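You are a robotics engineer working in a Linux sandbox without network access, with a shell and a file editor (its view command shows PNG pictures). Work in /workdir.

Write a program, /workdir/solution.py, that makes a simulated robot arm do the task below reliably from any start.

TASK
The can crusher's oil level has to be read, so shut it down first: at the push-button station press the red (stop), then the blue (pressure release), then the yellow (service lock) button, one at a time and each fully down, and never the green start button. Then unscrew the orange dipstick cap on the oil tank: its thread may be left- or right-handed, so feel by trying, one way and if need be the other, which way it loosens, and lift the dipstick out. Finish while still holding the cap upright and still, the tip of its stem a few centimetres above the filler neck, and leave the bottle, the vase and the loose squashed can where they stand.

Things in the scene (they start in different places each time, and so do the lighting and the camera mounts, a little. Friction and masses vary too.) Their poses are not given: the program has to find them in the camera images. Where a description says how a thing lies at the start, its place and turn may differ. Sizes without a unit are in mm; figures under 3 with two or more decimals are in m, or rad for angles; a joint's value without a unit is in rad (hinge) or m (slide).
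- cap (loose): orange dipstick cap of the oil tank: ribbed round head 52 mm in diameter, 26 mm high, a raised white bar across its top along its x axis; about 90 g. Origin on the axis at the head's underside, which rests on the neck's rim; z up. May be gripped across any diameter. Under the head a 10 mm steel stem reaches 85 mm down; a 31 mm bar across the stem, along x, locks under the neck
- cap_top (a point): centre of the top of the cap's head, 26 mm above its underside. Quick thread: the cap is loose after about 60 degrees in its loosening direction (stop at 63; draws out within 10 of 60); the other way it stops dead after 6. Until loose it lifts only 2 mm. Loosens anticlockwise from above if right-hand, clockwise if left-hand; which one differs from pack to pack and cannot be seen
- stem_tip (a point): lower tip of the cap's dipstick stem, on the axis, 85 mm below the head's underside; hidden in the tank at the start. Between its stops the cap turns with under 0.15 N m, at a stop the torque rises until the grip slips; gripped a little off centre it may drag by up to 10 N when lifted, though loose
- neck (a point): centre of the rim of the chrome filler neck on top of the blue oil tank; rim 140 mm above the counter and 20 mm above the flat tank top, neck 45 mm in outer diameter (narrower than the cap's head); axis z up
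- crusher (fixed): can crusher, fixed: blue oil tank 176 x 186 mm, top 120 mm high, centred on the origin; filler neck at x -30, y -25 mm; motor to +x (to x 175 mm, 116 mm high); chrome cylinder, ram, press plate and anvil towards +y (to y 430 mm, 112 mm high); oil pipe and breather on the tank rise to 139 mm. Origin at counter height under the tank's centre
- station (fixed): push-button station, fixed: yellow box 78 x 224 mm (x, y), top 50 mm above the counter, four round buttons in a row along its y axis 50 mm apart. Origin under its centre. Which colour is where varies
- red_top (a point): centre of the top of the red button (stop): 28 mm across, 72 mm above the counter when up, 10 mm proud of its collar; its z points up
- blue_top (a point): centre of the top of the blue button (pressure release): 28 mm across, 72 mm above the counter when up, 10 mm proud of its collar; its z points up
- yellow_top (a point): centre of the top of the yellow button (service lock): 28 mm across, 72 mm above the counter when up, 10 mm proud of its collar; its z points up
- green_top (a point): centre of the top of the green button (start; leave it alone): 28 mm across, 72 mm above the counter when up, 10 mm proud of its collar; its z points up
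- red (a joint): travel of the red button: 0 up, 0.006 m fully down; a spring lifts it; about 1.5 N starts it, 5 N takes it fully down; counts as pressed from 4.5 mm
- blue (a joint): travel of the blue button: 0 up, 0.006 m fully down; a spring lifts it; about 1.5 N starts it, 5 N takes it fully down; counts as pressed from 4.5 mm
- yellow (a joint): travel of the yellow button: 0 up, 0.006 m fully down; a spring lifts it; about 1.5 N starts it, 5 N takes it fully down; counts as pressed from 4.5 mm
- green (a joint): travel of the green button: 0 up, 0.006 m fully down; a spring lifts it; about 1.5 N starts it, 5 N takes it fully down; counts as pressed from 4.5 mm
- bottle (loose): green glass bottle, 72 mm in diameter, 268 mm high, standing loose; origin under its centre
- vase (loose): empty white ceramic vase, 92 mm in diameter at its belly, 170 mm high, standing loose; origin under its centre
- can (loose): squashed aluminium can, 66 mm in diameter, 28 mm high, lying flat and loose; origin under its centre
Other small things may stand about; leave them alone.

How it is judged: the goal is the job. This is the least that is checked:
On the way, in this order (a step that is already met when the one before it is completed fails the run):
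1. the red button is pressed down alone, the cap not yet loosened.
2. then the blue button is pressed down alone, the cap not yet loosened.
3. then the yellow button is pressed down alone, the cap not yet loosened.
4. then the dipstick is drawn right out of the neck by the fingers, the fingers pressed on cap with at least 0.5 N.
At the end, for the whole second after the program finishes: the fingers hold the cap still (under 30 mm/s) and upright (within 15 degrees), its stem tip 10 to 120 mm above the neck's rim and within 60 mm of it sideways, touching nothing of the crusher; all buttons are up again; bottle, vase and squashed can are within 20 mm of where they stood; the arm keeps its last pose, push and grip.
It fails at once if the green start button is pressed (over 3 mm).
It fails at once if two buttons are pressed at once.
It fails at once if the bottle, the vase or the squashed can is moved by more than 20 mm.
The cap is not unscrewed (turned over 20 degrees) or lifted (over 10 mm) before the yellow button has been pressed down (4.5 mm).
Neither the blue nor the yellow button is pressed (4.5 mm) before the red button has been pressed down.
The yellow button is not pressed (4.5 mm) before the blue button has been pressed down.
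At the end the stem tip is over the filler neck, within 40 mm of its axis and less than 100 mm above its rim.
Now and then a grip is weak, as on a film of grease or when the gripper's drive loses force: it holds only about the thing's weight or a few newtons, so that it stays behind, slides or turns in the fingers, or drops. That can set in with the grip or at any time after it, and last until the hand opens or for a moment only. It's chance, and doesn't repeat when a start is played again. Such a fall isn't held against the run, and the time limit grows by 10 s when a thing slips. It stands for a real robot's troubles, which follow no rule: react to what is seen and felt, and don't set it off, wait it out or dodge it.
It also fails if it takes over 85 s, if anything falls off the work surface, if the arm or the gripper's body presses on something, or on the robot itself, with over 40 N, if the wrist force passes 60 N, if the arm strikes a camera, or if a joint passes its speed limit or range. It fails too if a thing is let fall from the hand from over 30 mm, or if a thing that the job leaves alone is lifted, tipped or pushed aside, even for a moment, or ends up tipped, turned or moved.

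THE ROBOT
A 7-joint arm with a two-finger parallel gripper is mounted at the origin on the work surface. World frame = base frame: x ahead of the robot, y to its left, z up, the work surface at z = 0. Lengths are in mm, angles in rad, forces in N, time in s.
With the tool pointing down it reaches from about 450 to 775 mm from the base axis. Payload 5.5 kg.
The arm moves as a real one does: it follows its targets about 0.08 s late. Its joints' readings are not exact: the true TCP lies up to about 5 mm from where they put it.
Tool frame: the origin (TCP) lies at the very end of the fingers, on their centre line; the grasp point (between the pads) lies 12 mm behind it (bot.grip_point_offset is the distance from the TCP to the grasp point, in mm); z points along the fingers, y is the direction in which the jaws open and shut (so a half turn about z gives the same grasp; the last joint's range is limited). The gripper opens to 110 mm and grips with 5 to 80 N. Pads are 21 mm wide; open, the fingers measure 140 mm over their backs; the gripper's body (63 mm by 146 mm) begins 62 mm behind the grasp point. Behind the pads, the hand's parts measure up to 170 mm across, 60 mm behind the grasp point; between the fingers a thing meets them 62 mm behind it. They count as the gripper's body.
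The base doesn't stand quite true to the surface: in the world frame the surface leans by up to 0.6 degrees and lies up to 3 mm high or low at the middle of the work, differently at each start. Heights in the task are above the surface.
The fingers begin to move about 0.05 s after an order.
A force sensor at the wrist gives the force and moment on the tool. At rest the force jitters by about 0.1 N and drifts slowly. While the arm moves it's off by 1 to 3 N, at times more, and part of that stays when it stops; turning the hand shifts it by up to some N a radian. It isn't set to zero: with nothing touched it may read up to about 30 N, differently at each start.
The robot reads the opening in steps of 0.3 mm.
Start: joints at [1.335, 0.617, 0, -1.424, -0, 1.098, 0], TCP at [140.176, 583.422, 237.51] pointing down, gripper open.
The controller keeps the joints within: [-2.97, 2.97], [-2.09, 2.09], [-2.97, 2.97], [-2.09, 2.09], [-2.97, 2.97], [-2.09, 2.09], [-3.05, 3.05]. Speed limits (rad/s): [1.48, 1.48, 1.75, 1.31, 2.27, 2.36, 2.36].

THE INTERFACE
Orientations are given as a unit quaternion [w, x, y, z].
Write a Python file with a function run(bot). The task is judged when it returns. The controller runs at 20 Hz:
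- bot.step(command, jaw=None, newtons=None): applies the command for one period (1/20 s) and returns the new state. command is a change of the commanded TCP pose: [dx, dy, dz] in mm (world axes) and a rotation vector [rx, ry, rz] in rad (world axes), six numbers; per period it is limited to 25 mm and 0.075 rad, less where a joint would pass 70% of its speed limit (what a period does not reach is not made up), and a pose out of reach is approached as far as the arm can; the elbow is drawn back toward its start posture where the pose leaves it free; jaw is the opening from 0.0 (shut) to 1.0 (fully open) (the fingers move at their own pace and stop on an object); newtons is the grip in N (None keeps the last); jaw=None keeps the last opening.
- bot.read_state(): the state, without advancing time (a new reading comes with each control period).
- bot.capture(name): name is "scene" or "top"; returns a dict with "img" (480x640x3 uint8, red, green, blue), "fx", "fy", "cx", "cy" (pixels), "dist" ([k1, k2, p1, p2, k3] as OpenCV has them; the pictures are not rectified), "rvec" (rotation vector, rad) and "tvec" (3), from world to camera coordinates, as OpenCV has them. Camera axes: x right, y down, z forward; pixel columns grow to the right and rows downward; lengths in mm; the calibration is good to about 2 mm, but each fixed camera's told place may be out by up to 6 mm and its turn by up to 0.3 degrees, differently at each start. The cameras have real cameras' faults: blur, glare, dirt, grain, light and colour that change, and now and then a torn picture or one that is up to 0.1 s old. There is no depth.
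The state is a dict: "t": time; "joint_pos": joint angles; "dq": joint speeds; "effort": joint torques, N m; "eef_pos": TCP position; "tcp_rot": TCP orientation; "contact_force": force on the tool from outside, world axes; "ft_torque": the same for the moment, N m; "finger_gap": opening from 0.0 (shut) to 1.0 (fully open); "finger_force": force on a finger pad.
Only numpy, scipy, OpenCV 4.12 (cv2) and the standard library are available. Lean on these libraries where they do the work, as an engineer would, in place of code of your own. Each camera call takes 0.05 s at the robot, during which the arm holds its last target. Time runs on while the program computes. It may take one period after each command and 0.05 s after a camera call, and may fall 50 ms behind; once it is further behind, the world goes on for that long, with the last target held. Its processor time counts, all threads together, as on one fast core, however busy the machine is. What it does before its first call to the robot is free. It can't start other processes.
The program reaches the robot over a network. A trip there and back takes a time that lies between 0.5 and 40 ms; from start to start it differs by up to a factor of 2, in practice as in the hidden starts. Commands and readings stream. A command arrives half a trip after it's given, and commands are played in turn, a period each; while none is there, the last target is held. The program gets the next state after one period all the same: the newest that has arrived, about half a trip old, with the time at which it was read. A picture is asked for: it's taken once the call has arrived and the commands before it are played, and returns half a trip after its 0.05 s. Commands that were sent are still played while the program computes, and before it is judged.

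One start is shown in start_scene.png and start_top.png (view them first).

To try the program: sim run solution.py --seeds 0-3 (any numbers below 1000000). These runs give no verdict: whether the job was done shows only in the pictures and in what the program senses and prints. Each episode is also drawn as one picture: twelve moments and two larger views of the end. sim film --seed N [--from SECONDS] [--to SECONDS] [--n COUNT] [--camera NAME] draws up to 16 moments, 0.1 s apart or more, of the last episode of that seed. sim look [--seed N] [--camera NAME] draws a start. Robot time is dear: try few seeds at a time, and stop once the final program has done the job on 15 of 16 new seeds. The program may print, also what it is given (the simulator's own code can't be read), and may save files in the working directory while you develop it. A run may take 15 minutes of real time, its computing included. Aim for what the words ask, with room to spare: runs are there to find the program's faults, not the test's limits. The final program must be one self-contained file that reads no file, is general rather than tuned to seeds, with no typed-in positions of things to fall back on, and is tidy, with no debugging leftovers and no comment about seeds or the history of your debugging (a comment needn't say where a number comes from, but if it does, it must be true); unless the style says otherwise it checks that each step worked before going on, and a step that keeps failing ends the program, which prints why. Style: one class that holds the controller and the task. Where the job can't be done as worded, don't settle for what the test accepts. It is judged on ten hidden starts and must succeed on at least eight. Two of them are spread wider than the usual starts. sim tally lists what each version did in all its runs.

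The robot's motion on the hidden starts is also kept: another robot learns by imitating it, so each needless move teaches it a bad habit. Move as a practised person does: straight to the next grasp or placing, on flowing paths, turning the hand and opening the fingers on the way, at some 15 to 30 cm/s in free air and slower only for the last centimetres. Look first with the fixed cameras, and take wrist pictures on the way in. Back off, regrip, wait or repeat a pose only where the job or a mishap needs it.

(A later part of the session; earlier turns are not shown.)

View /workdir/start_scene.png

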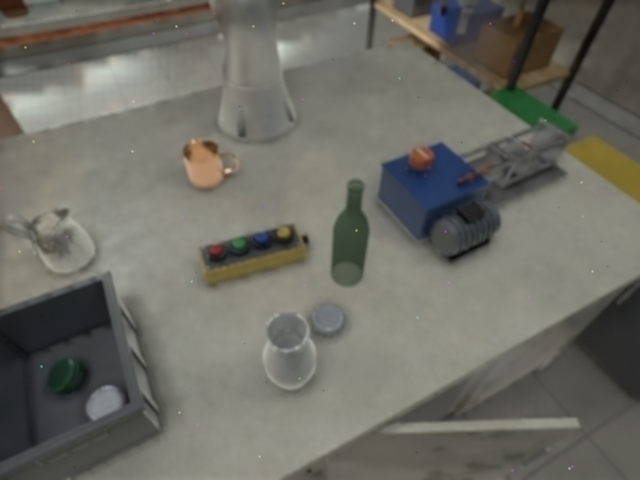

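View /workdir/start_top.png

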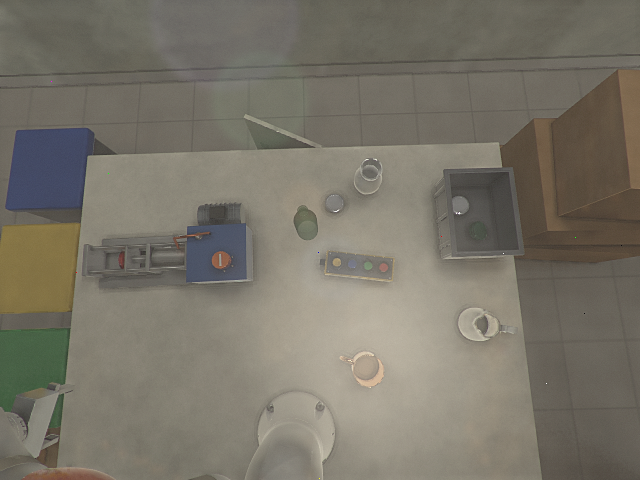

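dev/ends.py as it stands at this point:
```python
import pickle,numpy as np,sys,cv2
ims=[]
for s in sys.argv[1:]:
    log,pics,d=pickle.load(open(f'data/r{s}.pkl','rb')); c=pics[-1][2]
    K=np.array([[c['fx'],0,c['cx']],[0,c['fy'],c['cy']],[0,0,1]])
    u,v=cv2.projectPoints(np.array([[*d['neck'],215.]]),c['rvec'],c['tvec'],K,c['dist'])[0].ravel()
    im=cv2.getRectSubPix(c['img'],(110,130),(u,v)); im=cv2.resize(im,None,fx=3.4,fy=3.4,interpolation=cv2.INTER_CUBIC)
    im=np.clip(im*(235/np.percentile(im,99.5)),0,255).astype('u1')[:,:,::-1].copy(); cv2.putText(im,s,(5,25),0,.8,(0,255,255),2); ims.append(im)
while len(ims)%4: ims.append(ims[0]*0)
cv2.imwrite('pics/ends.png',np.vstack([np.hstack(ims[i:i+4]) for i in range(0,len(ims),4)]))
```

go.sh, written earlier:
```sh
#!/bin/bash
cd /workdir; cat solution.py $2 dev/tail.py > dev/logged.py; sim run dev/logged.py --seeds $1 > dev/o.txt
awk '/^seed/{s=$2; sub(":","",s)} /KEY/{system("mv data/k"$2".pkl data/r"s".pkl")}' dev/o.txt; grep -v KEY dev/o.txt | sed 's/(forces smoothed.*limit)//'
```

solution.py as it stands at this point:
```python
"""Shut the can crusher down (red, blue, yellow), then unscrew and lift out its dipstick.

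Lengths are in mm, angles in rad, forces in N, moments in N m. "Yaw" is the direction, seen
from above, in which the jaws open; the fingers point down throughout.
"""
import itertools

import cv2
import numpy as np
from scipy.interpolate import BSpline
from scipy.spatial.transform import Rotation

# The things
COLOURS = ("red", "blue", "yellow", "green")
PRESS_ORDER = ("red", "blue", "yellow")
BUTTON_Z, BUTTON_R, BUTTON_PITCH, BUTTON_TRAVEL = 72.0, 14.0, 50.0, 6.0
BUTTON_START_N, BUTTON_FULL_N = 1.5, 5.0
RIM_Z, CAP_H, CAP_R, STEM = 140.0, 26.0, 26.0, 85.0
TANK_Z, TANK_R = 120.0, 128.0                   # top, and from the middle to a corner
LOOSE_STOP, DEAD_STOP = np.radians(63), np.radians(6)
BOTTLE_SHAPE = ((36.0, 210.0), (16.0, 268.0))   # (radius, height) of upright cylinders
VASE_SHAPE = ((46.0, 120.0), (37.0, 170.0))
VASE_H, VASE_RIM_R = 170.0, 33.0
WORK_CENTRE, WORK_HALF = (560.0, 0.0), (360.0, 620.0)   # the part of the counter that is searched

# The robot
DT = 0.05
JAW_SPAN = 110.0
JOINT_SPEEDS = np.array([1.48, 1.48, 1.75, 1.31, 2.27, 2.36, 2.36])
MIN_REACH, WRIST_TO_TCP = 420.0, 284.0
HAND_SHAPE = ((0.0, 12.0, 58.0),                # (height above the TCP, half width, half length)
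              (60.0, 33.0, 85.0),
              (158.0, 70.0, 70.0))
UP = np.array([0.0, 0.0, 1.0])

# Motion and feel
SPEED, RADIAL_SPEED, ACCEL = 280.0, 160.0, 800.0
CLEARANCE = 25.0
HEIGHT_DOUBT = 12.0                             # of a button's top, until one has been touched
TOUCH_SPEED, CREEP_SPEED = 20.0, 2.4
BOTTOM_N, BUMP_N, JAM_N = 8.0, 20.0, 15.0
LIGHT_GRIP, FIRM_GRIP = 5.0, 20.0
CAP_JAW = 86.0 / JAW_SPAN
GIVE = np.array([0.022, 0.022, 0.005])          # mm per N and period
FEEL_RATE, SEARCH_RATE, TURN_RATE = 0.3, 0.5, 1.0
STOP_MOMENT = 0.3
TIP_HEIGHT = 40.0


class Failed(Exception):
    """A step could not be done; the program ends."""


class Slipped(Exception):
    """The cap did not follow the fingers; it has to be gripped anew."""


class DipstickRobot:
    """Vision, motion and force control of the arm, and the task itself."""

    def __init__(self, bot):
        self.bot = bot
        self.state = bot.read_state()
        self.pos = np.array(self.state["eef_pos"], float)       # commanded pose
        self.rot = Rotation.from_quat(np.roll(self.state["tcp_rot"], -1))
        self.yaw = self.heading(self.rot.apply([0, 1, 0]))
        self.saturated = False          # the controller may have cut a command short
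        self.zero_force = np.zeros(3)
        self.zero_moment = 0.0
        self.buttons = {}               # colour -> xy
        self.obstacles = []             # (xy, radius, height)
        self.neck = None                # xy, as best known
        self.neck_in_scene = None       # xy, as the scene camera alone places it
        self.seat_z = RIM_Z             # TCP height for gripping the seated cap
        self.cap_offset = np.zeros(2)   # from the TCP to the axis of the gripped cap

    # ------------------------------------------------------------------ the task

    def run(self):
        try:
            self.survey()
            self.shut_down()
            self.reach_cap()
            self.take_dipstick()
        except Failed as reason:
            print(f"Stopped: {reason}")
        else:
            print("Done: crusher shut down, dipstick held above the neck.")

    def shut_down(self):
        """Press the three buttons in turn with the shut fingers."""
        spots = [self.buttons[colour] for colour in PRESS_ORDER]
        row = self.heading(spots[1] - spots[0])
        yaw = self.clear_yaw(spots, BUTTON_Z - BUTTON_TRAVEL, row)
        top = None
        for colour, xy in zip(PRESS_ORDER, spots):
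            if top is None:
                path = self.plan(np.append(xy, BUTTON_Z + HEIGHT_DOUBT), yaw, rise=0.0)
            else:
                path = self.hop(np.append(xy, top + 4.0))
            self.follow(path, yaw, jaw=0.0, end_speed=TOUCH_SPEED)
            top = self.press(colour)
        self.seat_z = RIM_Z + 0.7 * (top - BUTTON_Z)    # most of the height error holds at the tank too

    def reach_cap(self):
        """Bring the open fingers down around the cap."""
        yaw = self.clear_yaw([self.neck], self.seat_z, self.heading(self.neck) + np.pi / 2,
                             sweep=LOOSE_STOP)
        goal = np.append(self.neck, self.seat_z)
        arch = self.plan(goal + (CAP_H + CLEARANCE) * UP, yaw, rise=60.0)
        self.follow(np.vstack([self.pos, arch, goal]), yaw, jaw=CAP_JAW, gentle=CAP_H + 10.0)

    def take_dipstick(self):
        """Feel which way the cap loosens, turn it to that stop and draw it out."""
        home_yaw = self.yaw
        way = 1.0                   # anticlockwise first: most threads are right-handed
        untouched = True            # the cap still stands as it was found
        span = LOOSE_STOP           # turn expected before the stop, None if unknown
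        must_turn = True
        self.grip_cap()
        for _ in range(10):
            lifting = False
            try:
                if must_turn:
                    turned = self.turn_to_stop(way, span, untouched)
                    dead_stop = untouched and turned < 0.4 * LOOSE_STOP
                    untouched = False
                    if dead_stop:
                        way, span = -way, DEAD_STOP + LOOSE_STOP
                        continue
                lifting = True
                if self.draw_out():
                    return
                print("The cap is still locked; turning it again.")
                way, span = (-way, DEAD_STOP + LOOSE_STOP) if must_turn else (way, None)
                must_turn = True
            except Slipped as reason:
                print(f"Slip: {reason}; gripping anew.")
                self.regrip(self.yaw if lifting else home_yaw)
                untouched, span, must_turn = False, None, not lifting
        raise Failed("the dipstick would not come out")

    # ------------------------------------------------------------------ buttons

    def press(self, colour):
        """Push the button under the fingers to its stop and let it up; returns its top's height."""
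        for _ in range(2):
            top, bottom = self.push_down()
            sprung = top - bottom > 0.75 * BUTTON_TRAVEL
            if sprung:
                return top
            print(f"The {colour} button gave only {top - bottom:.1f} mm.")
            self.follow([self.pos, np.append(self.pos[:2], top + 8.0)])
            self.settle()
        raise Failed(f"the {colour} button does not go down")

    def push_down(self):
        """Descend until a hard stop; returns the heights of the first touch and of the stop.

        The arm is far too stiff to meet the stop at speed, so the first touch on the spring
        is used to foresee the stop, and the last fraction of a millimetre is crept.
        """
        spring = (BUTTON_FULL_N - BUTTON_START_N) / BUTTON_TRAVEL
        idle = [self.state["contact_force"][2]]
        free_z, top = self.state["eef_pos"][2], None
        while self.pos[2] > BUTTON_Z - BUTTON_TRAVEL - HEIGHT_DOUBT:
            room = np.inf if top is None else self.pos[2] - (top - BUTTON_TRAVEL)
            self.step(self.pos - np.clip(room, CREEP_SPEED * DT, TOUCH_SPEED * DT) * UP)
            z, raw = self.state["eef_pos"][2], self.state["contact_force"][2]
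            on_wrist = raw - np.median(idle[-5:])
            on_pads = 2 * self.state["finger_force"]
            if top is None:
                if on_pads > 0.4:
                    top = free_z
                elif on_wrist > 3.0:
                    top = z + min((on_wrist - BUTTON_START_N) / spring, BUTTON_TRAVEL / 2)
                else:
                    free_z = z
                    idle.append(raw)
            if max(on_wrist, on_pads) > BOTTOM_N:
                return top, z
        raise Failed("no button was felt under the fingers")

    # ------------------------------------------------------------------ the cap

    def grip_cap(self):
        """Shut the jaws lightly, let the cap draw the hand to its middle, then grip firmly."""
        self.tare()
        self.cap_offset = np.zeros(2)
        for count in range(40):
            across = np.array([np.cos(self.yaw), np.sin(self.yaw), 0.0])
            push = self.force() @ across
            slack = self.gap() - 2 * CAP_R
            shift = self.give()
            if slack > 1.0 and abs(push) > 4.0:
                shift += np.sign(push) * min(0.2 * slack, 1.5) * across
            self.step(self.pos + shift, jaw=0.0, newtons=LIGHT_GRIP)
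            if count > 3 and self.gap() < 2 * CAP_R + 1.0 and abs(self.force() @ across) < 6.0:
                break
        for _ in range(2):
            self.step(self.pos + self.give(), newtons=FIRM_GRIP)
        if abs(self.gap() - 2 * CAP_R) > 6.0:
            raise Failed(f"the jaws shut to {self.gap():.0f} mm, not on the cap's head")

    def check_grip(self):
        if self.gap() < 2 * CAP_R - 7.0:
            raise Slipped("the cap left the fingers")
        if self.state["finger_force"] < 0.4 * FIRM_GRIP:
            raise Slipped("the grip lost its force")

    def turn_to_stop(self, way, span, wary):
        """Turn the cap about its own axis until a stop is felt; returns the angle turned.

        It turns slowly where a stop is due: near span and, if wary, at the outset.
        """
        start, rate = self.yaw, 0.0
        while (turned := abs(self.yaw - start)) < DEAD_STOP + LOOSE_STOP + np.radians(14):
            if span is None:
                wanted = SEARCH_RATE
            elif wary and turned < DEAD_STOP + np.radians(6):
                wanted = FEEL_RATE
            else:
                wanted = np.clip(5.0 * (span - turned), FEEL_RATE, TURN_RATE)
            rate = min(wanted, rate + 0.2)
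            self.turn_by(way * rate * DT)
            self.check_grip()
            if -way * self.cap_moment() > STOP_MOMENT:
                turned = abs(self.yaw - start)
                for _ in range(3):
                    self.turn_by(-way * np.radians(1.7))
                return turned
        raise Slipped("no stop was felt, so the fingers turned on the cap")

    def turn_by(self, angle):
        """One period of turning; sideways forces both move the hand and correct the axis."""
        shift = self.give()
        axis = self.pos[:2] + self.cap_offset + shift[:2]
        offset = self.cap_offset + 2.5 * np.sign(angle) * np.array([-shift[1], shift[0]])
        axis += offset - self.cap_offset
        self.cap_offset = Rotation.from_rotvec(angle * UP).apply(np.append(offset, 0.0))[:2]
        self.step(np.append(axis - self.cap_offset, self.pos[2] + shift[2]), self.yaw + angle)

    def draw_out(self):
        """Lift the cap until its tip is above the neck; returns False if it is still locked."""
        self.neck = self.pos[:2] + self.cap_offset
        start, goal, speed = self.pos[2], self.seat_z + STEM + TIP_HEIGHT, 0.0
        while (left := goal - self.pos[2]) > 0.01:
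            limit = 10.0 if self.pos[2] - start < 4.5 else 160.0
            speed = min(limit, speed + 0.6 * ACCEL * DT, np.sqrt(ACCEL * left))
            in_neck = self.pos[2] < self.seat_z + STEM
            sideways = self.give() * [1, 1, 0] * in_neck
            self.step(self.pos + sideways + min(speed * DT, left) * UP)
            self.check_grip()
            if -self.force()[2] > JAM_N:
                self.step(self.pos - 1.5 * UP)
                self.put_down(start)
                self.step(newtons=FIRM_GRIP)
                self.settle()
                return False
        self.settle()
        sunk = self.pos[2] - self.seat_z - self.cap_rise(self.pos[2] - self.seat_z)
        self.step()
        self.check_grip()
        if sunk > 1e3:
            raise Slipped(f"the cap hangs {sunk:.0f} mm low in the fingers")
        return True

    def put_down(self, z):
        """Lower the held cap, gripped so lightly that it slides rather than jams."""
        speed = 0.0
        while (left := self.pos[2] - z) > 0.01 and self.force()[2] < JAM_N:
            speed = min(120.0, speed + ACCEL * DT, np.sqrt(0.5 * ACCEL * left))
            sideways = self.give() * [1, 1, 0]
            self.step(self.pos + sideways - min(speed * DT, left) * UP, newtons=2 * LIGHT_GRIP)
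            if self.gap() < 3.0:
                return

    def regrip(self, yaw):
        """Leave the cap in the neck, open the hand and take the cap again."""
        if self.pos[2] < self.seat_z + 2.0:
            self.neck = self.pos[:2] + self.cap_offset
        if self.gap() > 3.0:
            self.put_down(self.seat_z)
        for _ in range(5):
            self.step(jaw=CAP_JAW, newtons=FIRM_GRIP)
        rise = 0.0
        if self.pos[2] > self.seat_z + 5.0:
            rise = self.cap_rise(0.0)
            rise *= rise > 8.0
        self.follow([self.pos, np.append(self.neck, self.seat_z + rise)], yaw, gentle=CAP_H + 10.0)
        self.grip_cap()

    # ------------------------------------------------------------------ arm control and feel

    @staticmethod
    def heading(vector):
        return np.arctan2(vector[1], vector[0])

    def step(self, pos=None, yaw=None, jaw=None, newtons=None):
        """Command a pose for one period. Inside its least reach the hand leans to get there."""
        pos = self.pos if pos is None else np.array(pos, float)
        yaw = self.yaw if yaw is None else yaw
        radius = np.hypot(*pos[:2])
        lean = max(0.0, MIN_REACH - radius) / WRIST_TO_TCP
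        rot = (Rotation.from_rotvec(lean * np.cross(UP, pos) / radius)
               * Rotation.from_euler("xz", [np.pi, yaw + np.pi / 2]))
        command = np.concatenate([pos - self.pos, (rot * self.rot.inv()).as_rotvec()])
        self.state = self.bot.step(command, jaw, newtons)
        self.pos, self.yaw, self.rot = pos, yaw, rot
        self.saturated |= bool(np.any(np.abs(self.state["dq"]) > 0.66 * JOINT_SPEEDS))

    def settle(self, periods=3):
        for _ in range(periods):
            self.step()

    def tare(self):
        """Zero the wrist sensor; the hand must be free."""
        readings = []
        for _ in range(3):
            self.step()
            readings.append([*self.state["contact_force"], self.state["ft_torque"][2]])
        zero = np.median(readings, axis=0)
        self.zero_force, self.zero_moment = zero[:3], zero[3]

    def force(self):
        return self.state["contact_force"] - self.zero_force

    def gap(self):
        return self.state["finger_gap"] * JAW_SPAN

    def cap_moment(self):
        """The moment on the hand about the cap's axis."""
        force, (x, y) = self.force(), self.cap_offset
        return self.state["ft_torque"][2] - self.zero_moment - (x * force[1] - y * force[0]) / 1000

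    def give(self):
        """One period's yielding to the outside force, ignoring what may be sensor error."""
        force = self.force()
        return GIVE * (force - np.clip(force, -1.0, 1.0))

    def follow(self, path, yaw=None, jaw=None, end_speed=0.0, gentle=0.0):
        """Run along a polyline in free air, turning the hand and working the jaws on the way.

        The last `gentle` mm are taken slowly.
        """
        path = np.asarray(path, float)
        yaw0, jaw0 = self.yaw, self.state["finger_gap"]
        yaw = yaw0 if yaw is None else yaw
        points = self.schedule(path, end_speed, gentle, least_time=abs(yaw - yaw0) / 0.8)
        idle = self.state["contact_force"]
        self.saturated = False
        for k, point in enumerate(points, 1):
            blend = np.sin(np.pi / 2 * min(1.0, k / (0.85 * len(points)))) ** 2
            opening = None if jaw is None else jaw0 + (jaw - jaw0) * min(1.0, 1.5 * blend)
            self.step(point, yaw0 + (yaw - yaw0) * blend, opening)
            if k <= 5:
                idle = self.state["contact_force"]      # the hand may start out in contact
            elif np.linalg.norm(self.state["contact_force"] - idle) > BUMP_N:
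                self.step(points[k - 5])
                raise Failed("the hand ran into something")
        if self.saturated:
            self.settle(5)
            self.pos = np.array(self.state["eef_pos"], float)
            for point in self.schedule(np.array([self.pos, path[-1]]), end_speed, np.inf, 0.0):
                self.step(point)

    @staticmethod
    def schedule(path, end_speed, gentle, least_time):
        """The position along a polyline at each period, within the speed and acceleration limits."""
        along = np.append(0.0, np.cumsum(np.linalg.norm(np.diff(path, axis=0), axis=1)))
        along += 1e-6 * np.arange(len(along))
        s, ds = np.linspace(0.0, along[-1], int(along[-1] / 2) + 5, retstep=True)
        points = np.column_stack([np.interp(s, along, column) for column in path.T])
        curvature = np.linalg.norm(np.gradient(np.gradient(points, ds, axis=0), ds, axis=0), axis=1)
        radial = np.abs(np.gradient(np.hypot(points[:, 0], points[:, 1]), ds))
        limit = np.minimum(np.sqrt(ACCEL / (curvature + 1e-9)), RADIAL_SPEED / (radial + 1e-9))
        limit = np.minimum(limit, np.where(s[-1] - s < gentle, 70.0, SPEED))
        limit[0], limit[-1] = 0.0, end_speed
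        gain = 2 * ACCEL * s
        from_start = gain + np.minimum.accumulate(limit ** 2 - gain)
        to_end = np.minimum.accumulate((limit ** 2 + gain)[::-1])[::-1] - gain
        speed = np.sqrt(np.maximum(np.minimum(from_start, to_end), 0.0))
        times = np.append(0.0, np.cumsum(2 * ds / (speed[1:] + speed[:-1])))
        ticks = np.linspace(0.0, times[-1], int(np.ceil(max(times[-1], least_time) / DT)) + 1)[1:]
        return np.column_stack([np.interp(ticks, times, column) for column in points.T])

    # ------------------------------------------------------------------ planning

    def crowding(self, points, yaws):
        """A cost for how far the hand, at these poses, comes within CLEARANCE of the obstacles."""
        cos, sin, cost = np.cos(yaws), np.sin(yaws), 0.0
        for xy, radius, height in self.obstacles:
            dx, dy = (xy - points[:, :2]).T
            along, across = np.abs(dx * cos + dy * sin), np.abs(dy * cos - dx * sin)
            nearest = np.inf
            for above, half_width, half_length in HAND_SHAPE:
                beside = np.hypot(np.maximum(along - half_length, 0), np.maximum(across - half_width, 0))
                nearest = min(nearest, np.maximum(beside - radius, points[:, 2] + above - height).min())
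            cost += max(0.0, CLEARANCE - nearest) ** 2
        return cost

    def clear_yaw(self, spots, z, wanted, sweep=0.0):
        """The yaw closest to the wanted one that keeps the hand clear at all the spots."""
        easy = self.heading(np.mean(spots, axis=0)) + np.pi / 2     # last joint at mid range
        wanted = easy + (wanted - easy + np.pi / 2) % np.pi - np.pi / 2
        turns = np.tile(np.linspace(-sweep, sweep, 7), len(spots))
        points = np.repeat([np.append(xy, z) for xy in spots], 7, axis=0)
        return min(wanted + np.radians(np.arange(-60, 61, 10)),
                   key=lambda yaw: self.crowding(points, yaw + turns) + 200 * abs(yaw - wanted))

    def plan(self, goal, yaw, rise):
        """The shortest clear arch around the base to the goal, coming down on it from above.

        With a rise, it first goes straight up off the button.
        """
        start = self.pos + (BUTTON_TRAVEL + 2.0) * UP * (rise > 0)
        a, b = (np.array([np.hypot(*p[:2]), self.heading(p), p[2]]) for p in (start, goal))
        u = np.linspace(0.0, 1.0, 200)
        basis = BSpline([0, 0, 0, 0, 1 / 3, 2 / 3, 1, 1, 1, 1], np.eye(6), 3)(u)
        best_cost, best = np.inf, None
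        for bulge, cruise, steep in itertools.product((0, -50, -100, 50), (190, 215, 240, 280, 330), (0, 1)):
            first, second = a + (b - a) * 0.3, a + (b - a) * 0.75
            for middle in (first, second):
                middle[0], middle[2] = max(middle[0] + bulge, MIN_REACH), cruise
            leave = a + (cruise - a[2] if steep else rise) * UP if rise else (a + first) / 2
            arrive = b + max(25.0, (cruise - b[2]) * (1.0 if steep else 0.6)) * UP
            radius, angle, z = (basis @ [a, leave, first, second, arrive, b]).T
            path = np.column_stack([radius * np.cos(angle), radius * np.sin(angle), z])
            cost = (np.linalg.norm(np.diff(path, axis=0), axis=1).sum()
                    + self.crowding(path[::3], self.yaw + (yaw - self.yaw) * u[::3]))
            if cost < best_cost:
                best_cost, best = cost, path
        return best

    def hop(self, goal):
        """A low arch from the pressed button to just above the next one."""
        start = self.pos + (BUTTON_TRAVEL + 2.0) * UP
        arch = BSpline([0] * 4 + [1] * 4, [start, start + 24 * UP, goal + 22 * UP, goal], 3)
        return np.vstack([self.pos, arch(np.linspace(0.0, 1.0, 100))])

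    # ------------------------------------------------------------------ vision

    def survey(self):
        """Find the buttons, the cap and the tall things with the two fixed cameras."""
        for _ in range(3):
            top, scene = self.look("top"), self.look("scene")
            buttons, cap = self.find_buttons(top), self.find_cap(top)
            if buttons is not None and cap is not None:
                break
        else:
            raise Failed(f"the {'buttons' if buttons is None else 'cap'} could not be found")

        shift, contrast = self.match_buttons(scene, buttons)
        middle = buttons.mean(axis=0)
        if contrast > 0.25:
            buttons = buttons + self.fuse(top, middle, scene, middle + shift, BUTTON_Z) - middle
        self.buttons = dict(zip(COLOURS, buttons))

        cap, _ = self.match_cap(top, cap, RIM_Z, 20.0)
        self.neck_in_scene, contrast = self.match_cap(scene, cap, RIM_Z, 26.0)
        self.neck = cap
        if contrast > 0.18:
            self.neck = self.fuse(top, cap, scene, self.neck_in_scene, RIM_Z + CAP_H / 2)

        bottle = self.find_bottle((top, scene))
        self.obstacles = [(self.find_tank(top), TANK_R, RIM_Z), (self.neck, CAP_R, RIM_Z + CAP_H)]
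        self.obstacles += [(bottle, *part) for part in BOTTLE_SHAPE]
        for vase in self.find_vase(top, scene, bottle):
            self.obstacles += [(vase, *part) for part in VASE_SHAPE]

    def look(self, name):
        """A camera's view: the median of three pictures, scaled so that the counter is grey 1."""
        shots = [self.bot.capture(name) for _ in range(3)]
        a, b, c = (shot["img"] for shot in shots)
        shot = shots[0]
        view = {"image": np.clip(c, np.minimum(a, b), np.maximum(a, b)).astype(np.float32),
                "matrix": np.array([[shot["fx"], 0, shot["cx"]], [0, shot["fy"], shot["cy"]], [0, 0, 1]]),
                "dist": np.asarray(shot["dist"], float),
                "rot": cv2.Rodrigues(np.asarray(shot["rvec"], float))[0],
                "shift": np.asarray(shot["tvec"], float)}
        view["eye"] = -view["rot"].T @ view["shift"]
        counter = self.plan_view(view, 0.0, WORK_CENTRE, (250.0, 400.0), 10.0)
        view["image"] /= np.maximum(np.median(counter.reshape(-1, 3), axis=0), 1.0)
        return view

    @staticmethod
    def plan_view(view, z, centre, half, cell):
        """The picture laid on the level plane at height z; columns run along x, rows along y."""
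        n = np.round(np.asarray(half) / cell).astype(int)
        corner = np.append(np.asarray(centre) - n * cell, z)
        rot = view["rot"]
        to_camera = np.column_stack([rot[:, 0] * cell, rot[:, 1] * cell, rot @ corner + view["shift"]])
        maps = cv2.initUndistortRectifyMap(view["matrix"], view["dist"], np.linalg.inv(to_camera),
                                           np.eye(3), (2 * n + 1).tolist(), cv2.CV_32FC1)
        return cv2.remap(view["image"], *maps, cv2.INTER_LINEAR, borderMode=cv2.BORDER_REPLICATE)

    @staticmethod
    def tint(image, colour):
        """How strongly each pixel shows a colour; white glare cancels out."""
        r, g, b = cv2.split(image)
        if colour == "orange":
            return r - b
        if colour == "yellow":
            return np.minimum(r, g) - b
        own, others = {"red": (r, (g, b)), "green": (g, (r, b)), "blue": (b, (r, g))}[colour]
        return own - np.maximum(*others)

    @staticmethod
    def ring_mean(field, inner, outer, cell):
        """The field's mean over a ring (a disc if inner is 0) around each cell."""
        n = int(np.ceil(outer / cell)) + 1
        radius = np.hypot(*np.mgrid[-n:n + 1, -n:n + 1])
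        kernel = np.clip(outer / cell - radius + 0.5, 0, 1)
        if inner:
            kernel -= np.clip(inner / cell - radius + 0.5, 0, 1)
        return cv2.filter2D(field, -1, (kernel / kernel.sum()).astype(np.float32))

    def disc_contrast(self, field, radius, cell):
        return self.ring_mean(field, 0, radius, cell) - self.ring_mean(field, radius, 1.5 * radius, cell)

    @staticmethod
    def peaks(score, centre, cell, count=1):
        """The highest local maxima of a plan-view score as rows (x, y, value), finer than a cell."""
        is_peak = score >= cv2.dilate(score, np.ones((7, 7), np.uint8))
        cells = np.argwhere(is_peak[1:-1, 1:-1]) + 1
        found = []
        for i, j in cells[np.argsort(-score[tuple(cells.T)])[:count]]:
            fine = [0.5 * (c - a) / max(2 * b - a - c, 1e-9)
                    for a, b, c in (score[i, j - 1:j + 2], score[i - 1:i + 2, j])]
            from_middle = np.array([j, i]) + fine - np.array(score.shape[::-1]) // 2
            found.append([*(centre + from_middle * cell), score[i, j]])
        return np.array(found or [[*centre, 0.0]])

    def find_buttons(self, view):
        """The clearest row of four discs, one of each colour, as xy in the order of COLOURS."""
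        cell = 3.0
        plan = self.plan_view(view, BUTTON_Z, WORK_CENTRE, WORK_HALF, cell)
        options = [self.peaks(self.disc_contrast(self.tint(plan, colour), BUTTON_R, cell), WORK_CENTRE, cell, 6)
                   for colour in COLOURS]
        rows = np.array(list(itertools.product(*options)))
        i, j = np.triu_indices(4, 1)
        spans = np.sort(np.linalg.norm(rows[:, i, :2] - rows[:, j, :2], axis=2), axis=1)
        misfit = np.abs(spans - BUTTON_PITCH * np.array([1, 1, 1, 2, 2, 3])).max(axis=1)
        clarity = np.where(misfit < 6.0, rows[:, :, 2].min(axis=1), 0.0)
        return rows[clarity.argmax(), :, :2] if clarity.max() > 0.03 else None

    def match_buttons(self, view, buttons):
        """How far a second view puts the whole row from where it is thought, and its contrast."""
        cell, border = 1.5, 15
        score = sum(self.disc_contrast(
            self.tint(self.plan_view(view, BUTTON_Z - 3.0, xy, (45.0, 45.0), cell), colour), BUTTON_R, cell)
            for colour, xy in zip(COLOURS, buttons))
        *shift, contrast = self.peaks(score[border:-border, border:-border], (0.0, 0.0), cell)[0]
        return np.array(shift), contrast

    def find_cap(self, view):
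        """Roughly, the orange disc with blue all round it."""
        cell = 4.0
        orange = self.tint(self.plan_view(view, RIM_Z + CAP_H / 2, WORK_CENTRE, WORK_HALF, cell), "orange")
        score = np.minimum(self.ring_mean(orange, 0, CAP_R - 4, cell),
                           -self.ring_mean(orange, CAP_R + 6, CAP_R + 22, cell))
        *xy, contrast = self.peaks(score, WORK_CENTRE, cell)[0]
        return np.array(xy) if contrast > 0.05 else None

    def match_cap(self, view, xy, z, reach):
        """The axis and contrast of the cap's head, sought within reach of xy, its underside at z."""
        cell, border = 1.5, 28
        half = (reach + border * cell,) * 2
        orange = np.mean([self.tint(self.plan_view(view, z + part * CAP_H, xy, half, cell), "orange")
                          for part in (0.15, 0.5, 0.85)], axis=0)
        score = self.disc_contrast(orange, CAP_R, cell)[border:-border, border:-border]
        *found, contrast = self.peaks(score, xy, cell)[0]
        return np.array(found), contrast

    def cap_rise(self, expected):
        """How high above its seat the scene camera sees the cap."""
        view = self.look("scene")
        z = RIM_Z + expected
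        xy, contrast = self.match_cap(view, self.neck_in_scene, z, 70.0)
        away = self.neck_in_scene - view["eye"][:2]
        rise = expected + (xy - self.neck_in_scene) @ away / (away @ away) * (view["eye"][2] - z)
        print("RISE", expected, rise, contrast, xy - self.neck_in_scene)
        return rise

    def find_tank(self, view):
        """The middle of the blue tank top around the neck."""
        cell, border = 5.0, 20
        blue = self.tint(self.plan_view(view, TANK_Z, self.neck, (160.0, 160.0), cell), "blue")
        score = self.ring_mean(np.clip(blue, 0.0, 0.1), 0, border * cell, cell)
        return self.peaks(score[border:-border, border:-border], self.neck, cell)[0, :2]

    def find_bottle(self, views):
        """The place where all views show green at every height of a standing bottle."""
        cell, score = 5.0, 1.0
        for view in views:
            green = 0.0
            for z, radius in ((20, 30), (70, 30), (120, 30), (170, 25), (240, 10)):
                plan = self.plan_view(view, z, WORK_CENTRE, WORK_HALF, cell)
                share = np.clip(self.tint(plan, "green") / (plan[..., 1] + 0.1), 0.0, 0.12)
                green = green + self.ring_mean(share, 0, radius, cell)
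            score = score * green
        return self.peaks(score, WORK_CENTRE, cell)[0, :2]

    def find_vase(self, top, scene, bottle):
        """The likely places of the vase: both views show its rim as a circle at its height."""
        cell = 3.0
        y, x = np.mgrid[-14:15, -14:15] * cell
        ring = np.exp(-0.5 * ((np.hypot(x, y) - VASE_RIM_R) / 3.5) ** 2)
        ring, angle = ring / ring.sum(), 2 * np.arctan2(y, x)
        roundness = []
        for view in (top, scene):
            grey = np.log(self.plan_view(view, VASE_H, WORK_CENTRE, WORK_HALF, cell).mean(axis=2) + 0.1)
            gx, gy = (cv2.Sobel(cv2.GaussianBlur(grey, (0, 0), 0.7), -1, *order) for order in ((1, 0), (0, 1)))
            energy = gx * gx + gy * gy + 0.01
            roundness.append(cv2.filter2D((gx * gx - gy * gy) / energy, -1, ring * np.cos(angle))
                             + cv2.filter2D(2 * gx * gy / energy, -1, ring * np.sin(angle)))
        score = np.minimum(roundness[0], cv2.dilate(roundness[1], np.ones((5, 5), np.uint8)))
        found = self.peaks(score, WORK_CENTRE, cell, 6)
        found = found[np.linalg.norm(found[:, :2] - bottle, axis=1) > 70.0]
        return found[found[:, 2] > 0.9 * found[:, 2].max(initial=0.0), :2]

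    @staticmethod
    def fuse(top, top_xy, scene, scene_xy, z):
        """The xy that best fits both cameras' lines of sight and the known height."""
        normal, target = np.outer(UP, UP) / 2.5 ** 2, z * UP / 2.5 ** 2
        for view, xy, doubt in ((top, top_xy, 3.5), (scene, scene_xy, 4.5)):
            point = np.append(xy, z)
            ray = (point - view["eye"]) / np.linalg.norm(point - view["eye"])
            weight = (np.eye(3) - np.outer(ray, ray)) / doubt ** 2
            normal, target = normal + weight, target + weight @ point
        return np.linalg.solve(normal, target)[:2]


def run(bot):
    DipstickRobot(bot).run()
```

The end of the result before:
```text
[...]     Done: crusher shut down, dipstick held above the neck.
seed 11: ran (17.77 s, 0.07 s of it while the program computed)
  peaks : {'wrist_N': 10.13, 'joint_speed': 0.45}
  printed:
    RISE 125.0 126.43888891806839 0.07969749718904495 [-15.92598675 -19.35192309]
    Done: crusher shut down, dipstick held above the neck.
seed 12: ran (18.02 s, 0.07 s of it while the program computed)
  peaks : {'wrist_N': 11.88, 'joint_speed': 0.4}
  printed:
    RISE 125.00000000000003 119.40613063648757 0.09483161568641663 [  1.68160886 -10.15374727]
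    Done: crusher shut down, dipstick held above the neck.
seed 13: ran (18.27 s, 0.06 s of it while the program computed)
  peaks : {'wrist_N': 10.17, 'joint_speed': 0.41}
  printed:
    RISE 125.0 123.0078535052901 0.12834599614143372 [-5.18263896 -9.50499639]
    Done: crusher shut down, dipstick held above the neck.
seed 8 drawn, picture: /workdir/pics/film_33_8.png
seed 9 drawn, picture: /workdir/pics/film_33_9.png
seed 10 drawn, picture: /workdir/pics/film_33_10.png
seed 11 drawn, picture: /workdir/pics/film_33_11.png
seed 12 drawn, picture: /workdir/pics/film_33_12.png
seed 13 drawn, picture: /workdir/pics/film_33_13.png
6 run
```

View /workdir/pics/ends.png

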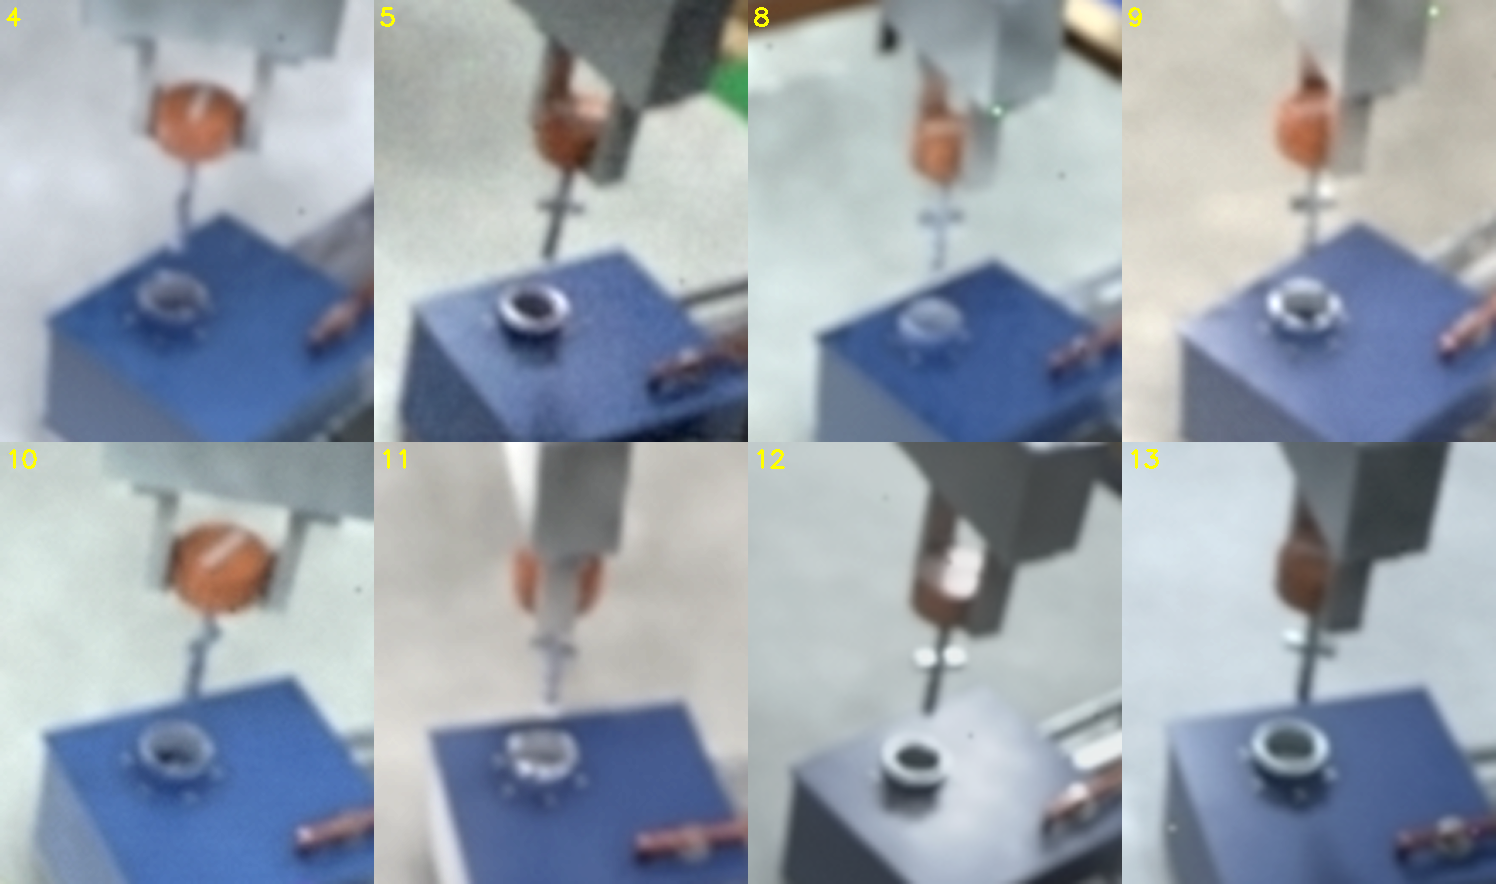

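```bash
cd /workdir; python3 - <<'E'
s=open('solution.py').read()
def rep(a,b):
    global s
    assert s.count(a)==1,a; s=s.replace(a,b)
rep("CAP_JAW = 86.0","CAP_JAW = 92.0")
rep("TIP_HEIGHT = 40.0","TIP_HEIGHT, MOST_SAG = 40.0, 11.0")
a=s.index("        must_turn = True\n        self.grip_cap()"); b=s.index("    # ------------------------------------------------------------------ buttons")
s=s[:a]+'''        must_turn, holding = True, False
        for _ in range(10):
            try:
                if not holding:
                    self.grip_cap()
                    holding = True
                just_turned = must_turn
                if must_turn:
                    turned = self.turn_to_stop(way, span, wary=untouched)
                    dead_stop = untouched and turned < 0.4 * LOOSE_STOP
                    untouched, must_turn = False, dead_stop
                    if dead_stop:
                        way, span = -way, DEAD_STOP + LOOSE_STOP
                        continue
                if self.draw_out():
                    return
                print("The cap is still locked; turning it again.")
                way, span = (-way, DEAD_STOP + LOOSE_STOP) if just_turned else (way, None)
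                must_turn = True
            except Slipped as reason:
                print(f"Slip: {reason}; gripping anew.")
                self.start_over(home_yaw if must_turn else self.yaw)
                if holding:
                    untouched, span, holding = False, None, False
        raise Failed("the dipstick would not come out")

'''+s[b:]
rep("abs(push) > 4.0","abs(push) > 3.0")
rep('raise Failed(f"the jaws shut','raise Slipped(f"the jaws shut')
a=s.index("        sunk = self.pos[2]"); b=s.index("    def put_down")
s=s[:a]+'''        seen = self.cap_rise(STEM + TIP_HEIGHT)
        self.step()
        self.check_grip()
        if seen is not None and seen < STEM + TIP_HEIGHT - MOST_SAG:
            raise Slipped("the cap has slid down in the fingers")
        return True

'''+s[b:]
a=s.index("    def regrip"); b=s.index("    # ------------------------------------------------------------------ arm control")
s=s[:a]+'''    def start_over(self, yaw):
        """Leave the cap in the neck, open the hand and bring it around the cap again."""
        if self.pos[2] < self.seat_z + 2.0:
            self.neck = self.pos[:2] + self.cap_offset
        if self.gap() > 3.0:
            self.put_down(self.seat_z)
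        for _ in range(5):
            self.step(jaw=CAP_JAW, newtons=FIRM_GRIP)
        rise = 0.0
        if self.pos[2] > self.seat_z + 2 * CAP_H:       # it fell, and may be caught on its bar
            rise = self.cap_rise(CAP_H / 2)
            if rise is None:
                raise Failed("the cap fell and is no longer in the neck")
        elif self.pos[2] > self.seat_z + 5.0:
            rise = self.cap_rise(0.0) or 0.0
        goal = np.append(self.neck, self.seat_z + (rise if rise > 6.0 else 0.0))
        self.follow([self.pos, goal], yaw, gentle=CAP_H + 10.0)

'''+s[b:]
a=s.index("    def cap_rise"); b=s.index("    def find_tank")
s=s[:a]+'''    def cap_rise(self, expected):
        """How high above its seat the scene camera sees the cap; None if not over the neck."""
        view = self.look("scene")
        z = RIM_Z + expected
        xy, contrast = self.match_cap(view, self.neck_in_scene, z, 55.0)
        away = self.neck_in_scene - view["eye"][:2]
        farther = (xy - self.neck_in_scene) @ away / (away @ away)
        aside = np.linalg.norm(xy - self.neck_in_scene - farther * away)
        print("RISE", expected, expected + farther * (view["eye"][2] - z), contrast, aside)
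        if contrast < 0.05 or aside > CAP_R + 5.0:
            return None
        return expected + farther * (view["eye"][2] - z)

'''+s[b:]
open('solution.py','w').write(s)
E
cat > dev/fault.py <<'E'

class Faulty(DipstickRobot):
    """test-only: imitates slips by easing the jaws off the cap and hiding that from the program"""
    phase=0; n=0
    def step(s,pos=None,yaw=None,jaw=None,newtons=None):
        import sys
        who=sys._getframe(1).f_code.co_name; h=s.pos[2]-s.seat_z; fake=None
        if s.phase==0:
            if MODE=='turn' and who=='turn_by': s.phase=1
            if MODE=='brief' and who=='turn_by': s.phase=1
            if MODE=='drop' and who=='draw_out' and h>H: s.phase=1
            if MODE=='top' and who=='settle' and h>120: s.phase=1
            if MODE=='force' and who=='draw_out' and h>H: s.phase=1
        if s.phase==1:
            s.n+=1
            if jaw is not None and jaw>0.7: s.phase=2
            elif MODE=='force': newtons=5; fake=3.0
            elif MODE=='turn': jaw=60/110; fake=20.
            elif MODE=='brief':
                fake=20.; jaw=60/110 if s.n<H else 0.
                if s.n>H+3: s.phase=2
            else:
                fake=20.; jaw=56/110 if s.n<4 else 0.
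                if s.n>4: s.phase=2
        DipstickRobot.step(s,pos,yaw,jaw,newtons)
        if fake: s.state=dict(s.state,finger_force=fake)
E
t(){ { echo; echo "MODE='$2'; H=$3"; cat dev/fault.py; } > dev/f.py; echo "=== $2 $3"; dev/go.sh $1 dev/f.py | grep -v drawn; }
t 14-15 turn 0; t 16 drop 40; t 17-18 top 0; t 19 force 100; python3 dev/ends.py 14 15 16 17 18 19
```

View /workdir/pics/ends.png

```text
=== turn 0
seed 14: ran (23.78 s, 0.07 s of it while the program computed)
  peaks : {'wrist_N': 22.17, 'joint_speed': 0.52}
  printed:
    Slip: no stop was felt, so the fingers turned on the cap; gripping anew.
    The cap is still locked; turning it again.
    RISE 125.0 130.98280882789587 0.2324674129486084 0.5835180766348594
    Done: crusher shut down, dipstick held above the neck.
seed 15: ran (27.63 s, 0.07 s of it while the program computed)
  peaks : {'wrist_N': 10.53, 'joint_speed': 0.52}
  printed:
    Slip: no stop was felt, so the fingers turned on the cap; gripping anew.
    Slip: no stop was felt, so the fingers turned on the cap; gripping anew.
    RISE 125.0 136.15124788765104 0.0638226866722107 9.377564810820592
    Done: crusher shut down, dipstick held above the neck.
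2 run
=== drop 40
seed 16: ran (20.57 s, 0.07 s of it while the program computed)
  peaks : {'wrist_N': 10.6, 'joint_speed': 0.42}
  printed:
    Slip: the cap left the fingers; gripping anew.
    RISE 13.0 1.7406675664604538 0.16210556030273438 0.4550479745235925
    RISE 125.0 128.54019110326323 0.08565165102481842 2.4365990655524468
    Done: crusher shut down, dipstick held above the neck.
1 run
=== top 0
seed 17: ran (18.37 s, 0.07 s of it while the program computed)
  peaks : {'wrist_N': 10.48, 'joint_speed': 0.38}
  printed:
    RISE 125.0 119.97592962077519 0.0049182353541255 13.608165643994528
    Done: crusher shut down, dipstick held above the neck.
seed 18: ran (18.64 s, 0.08 s of it while the program computed)
  peaks : {'wrist_N': 12.93, 'joint_speed': 0.38}
  printed:
    RISE 125.0 116.4535220826757 0.021569864824414253 14.25258318242208
    Done: crusher shut down, dipstick held above the neck.
2 run
=== force 100
seed 19: ran (22.72 s, 0.06 s of it while the program computed)
  peaks : {'wrist_N': 33.19, 'joint_speed': 0.38}
  printed:
    Slip: the grip lost its force; gripping anew.
    Slip: the grip lost its force; gripping anew.
    RISE 125.0 121.7263455719664 0.18468241393566132 12.773811911379163
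    Done: crusher shut down, dipstick held above the neck.
1 run
```

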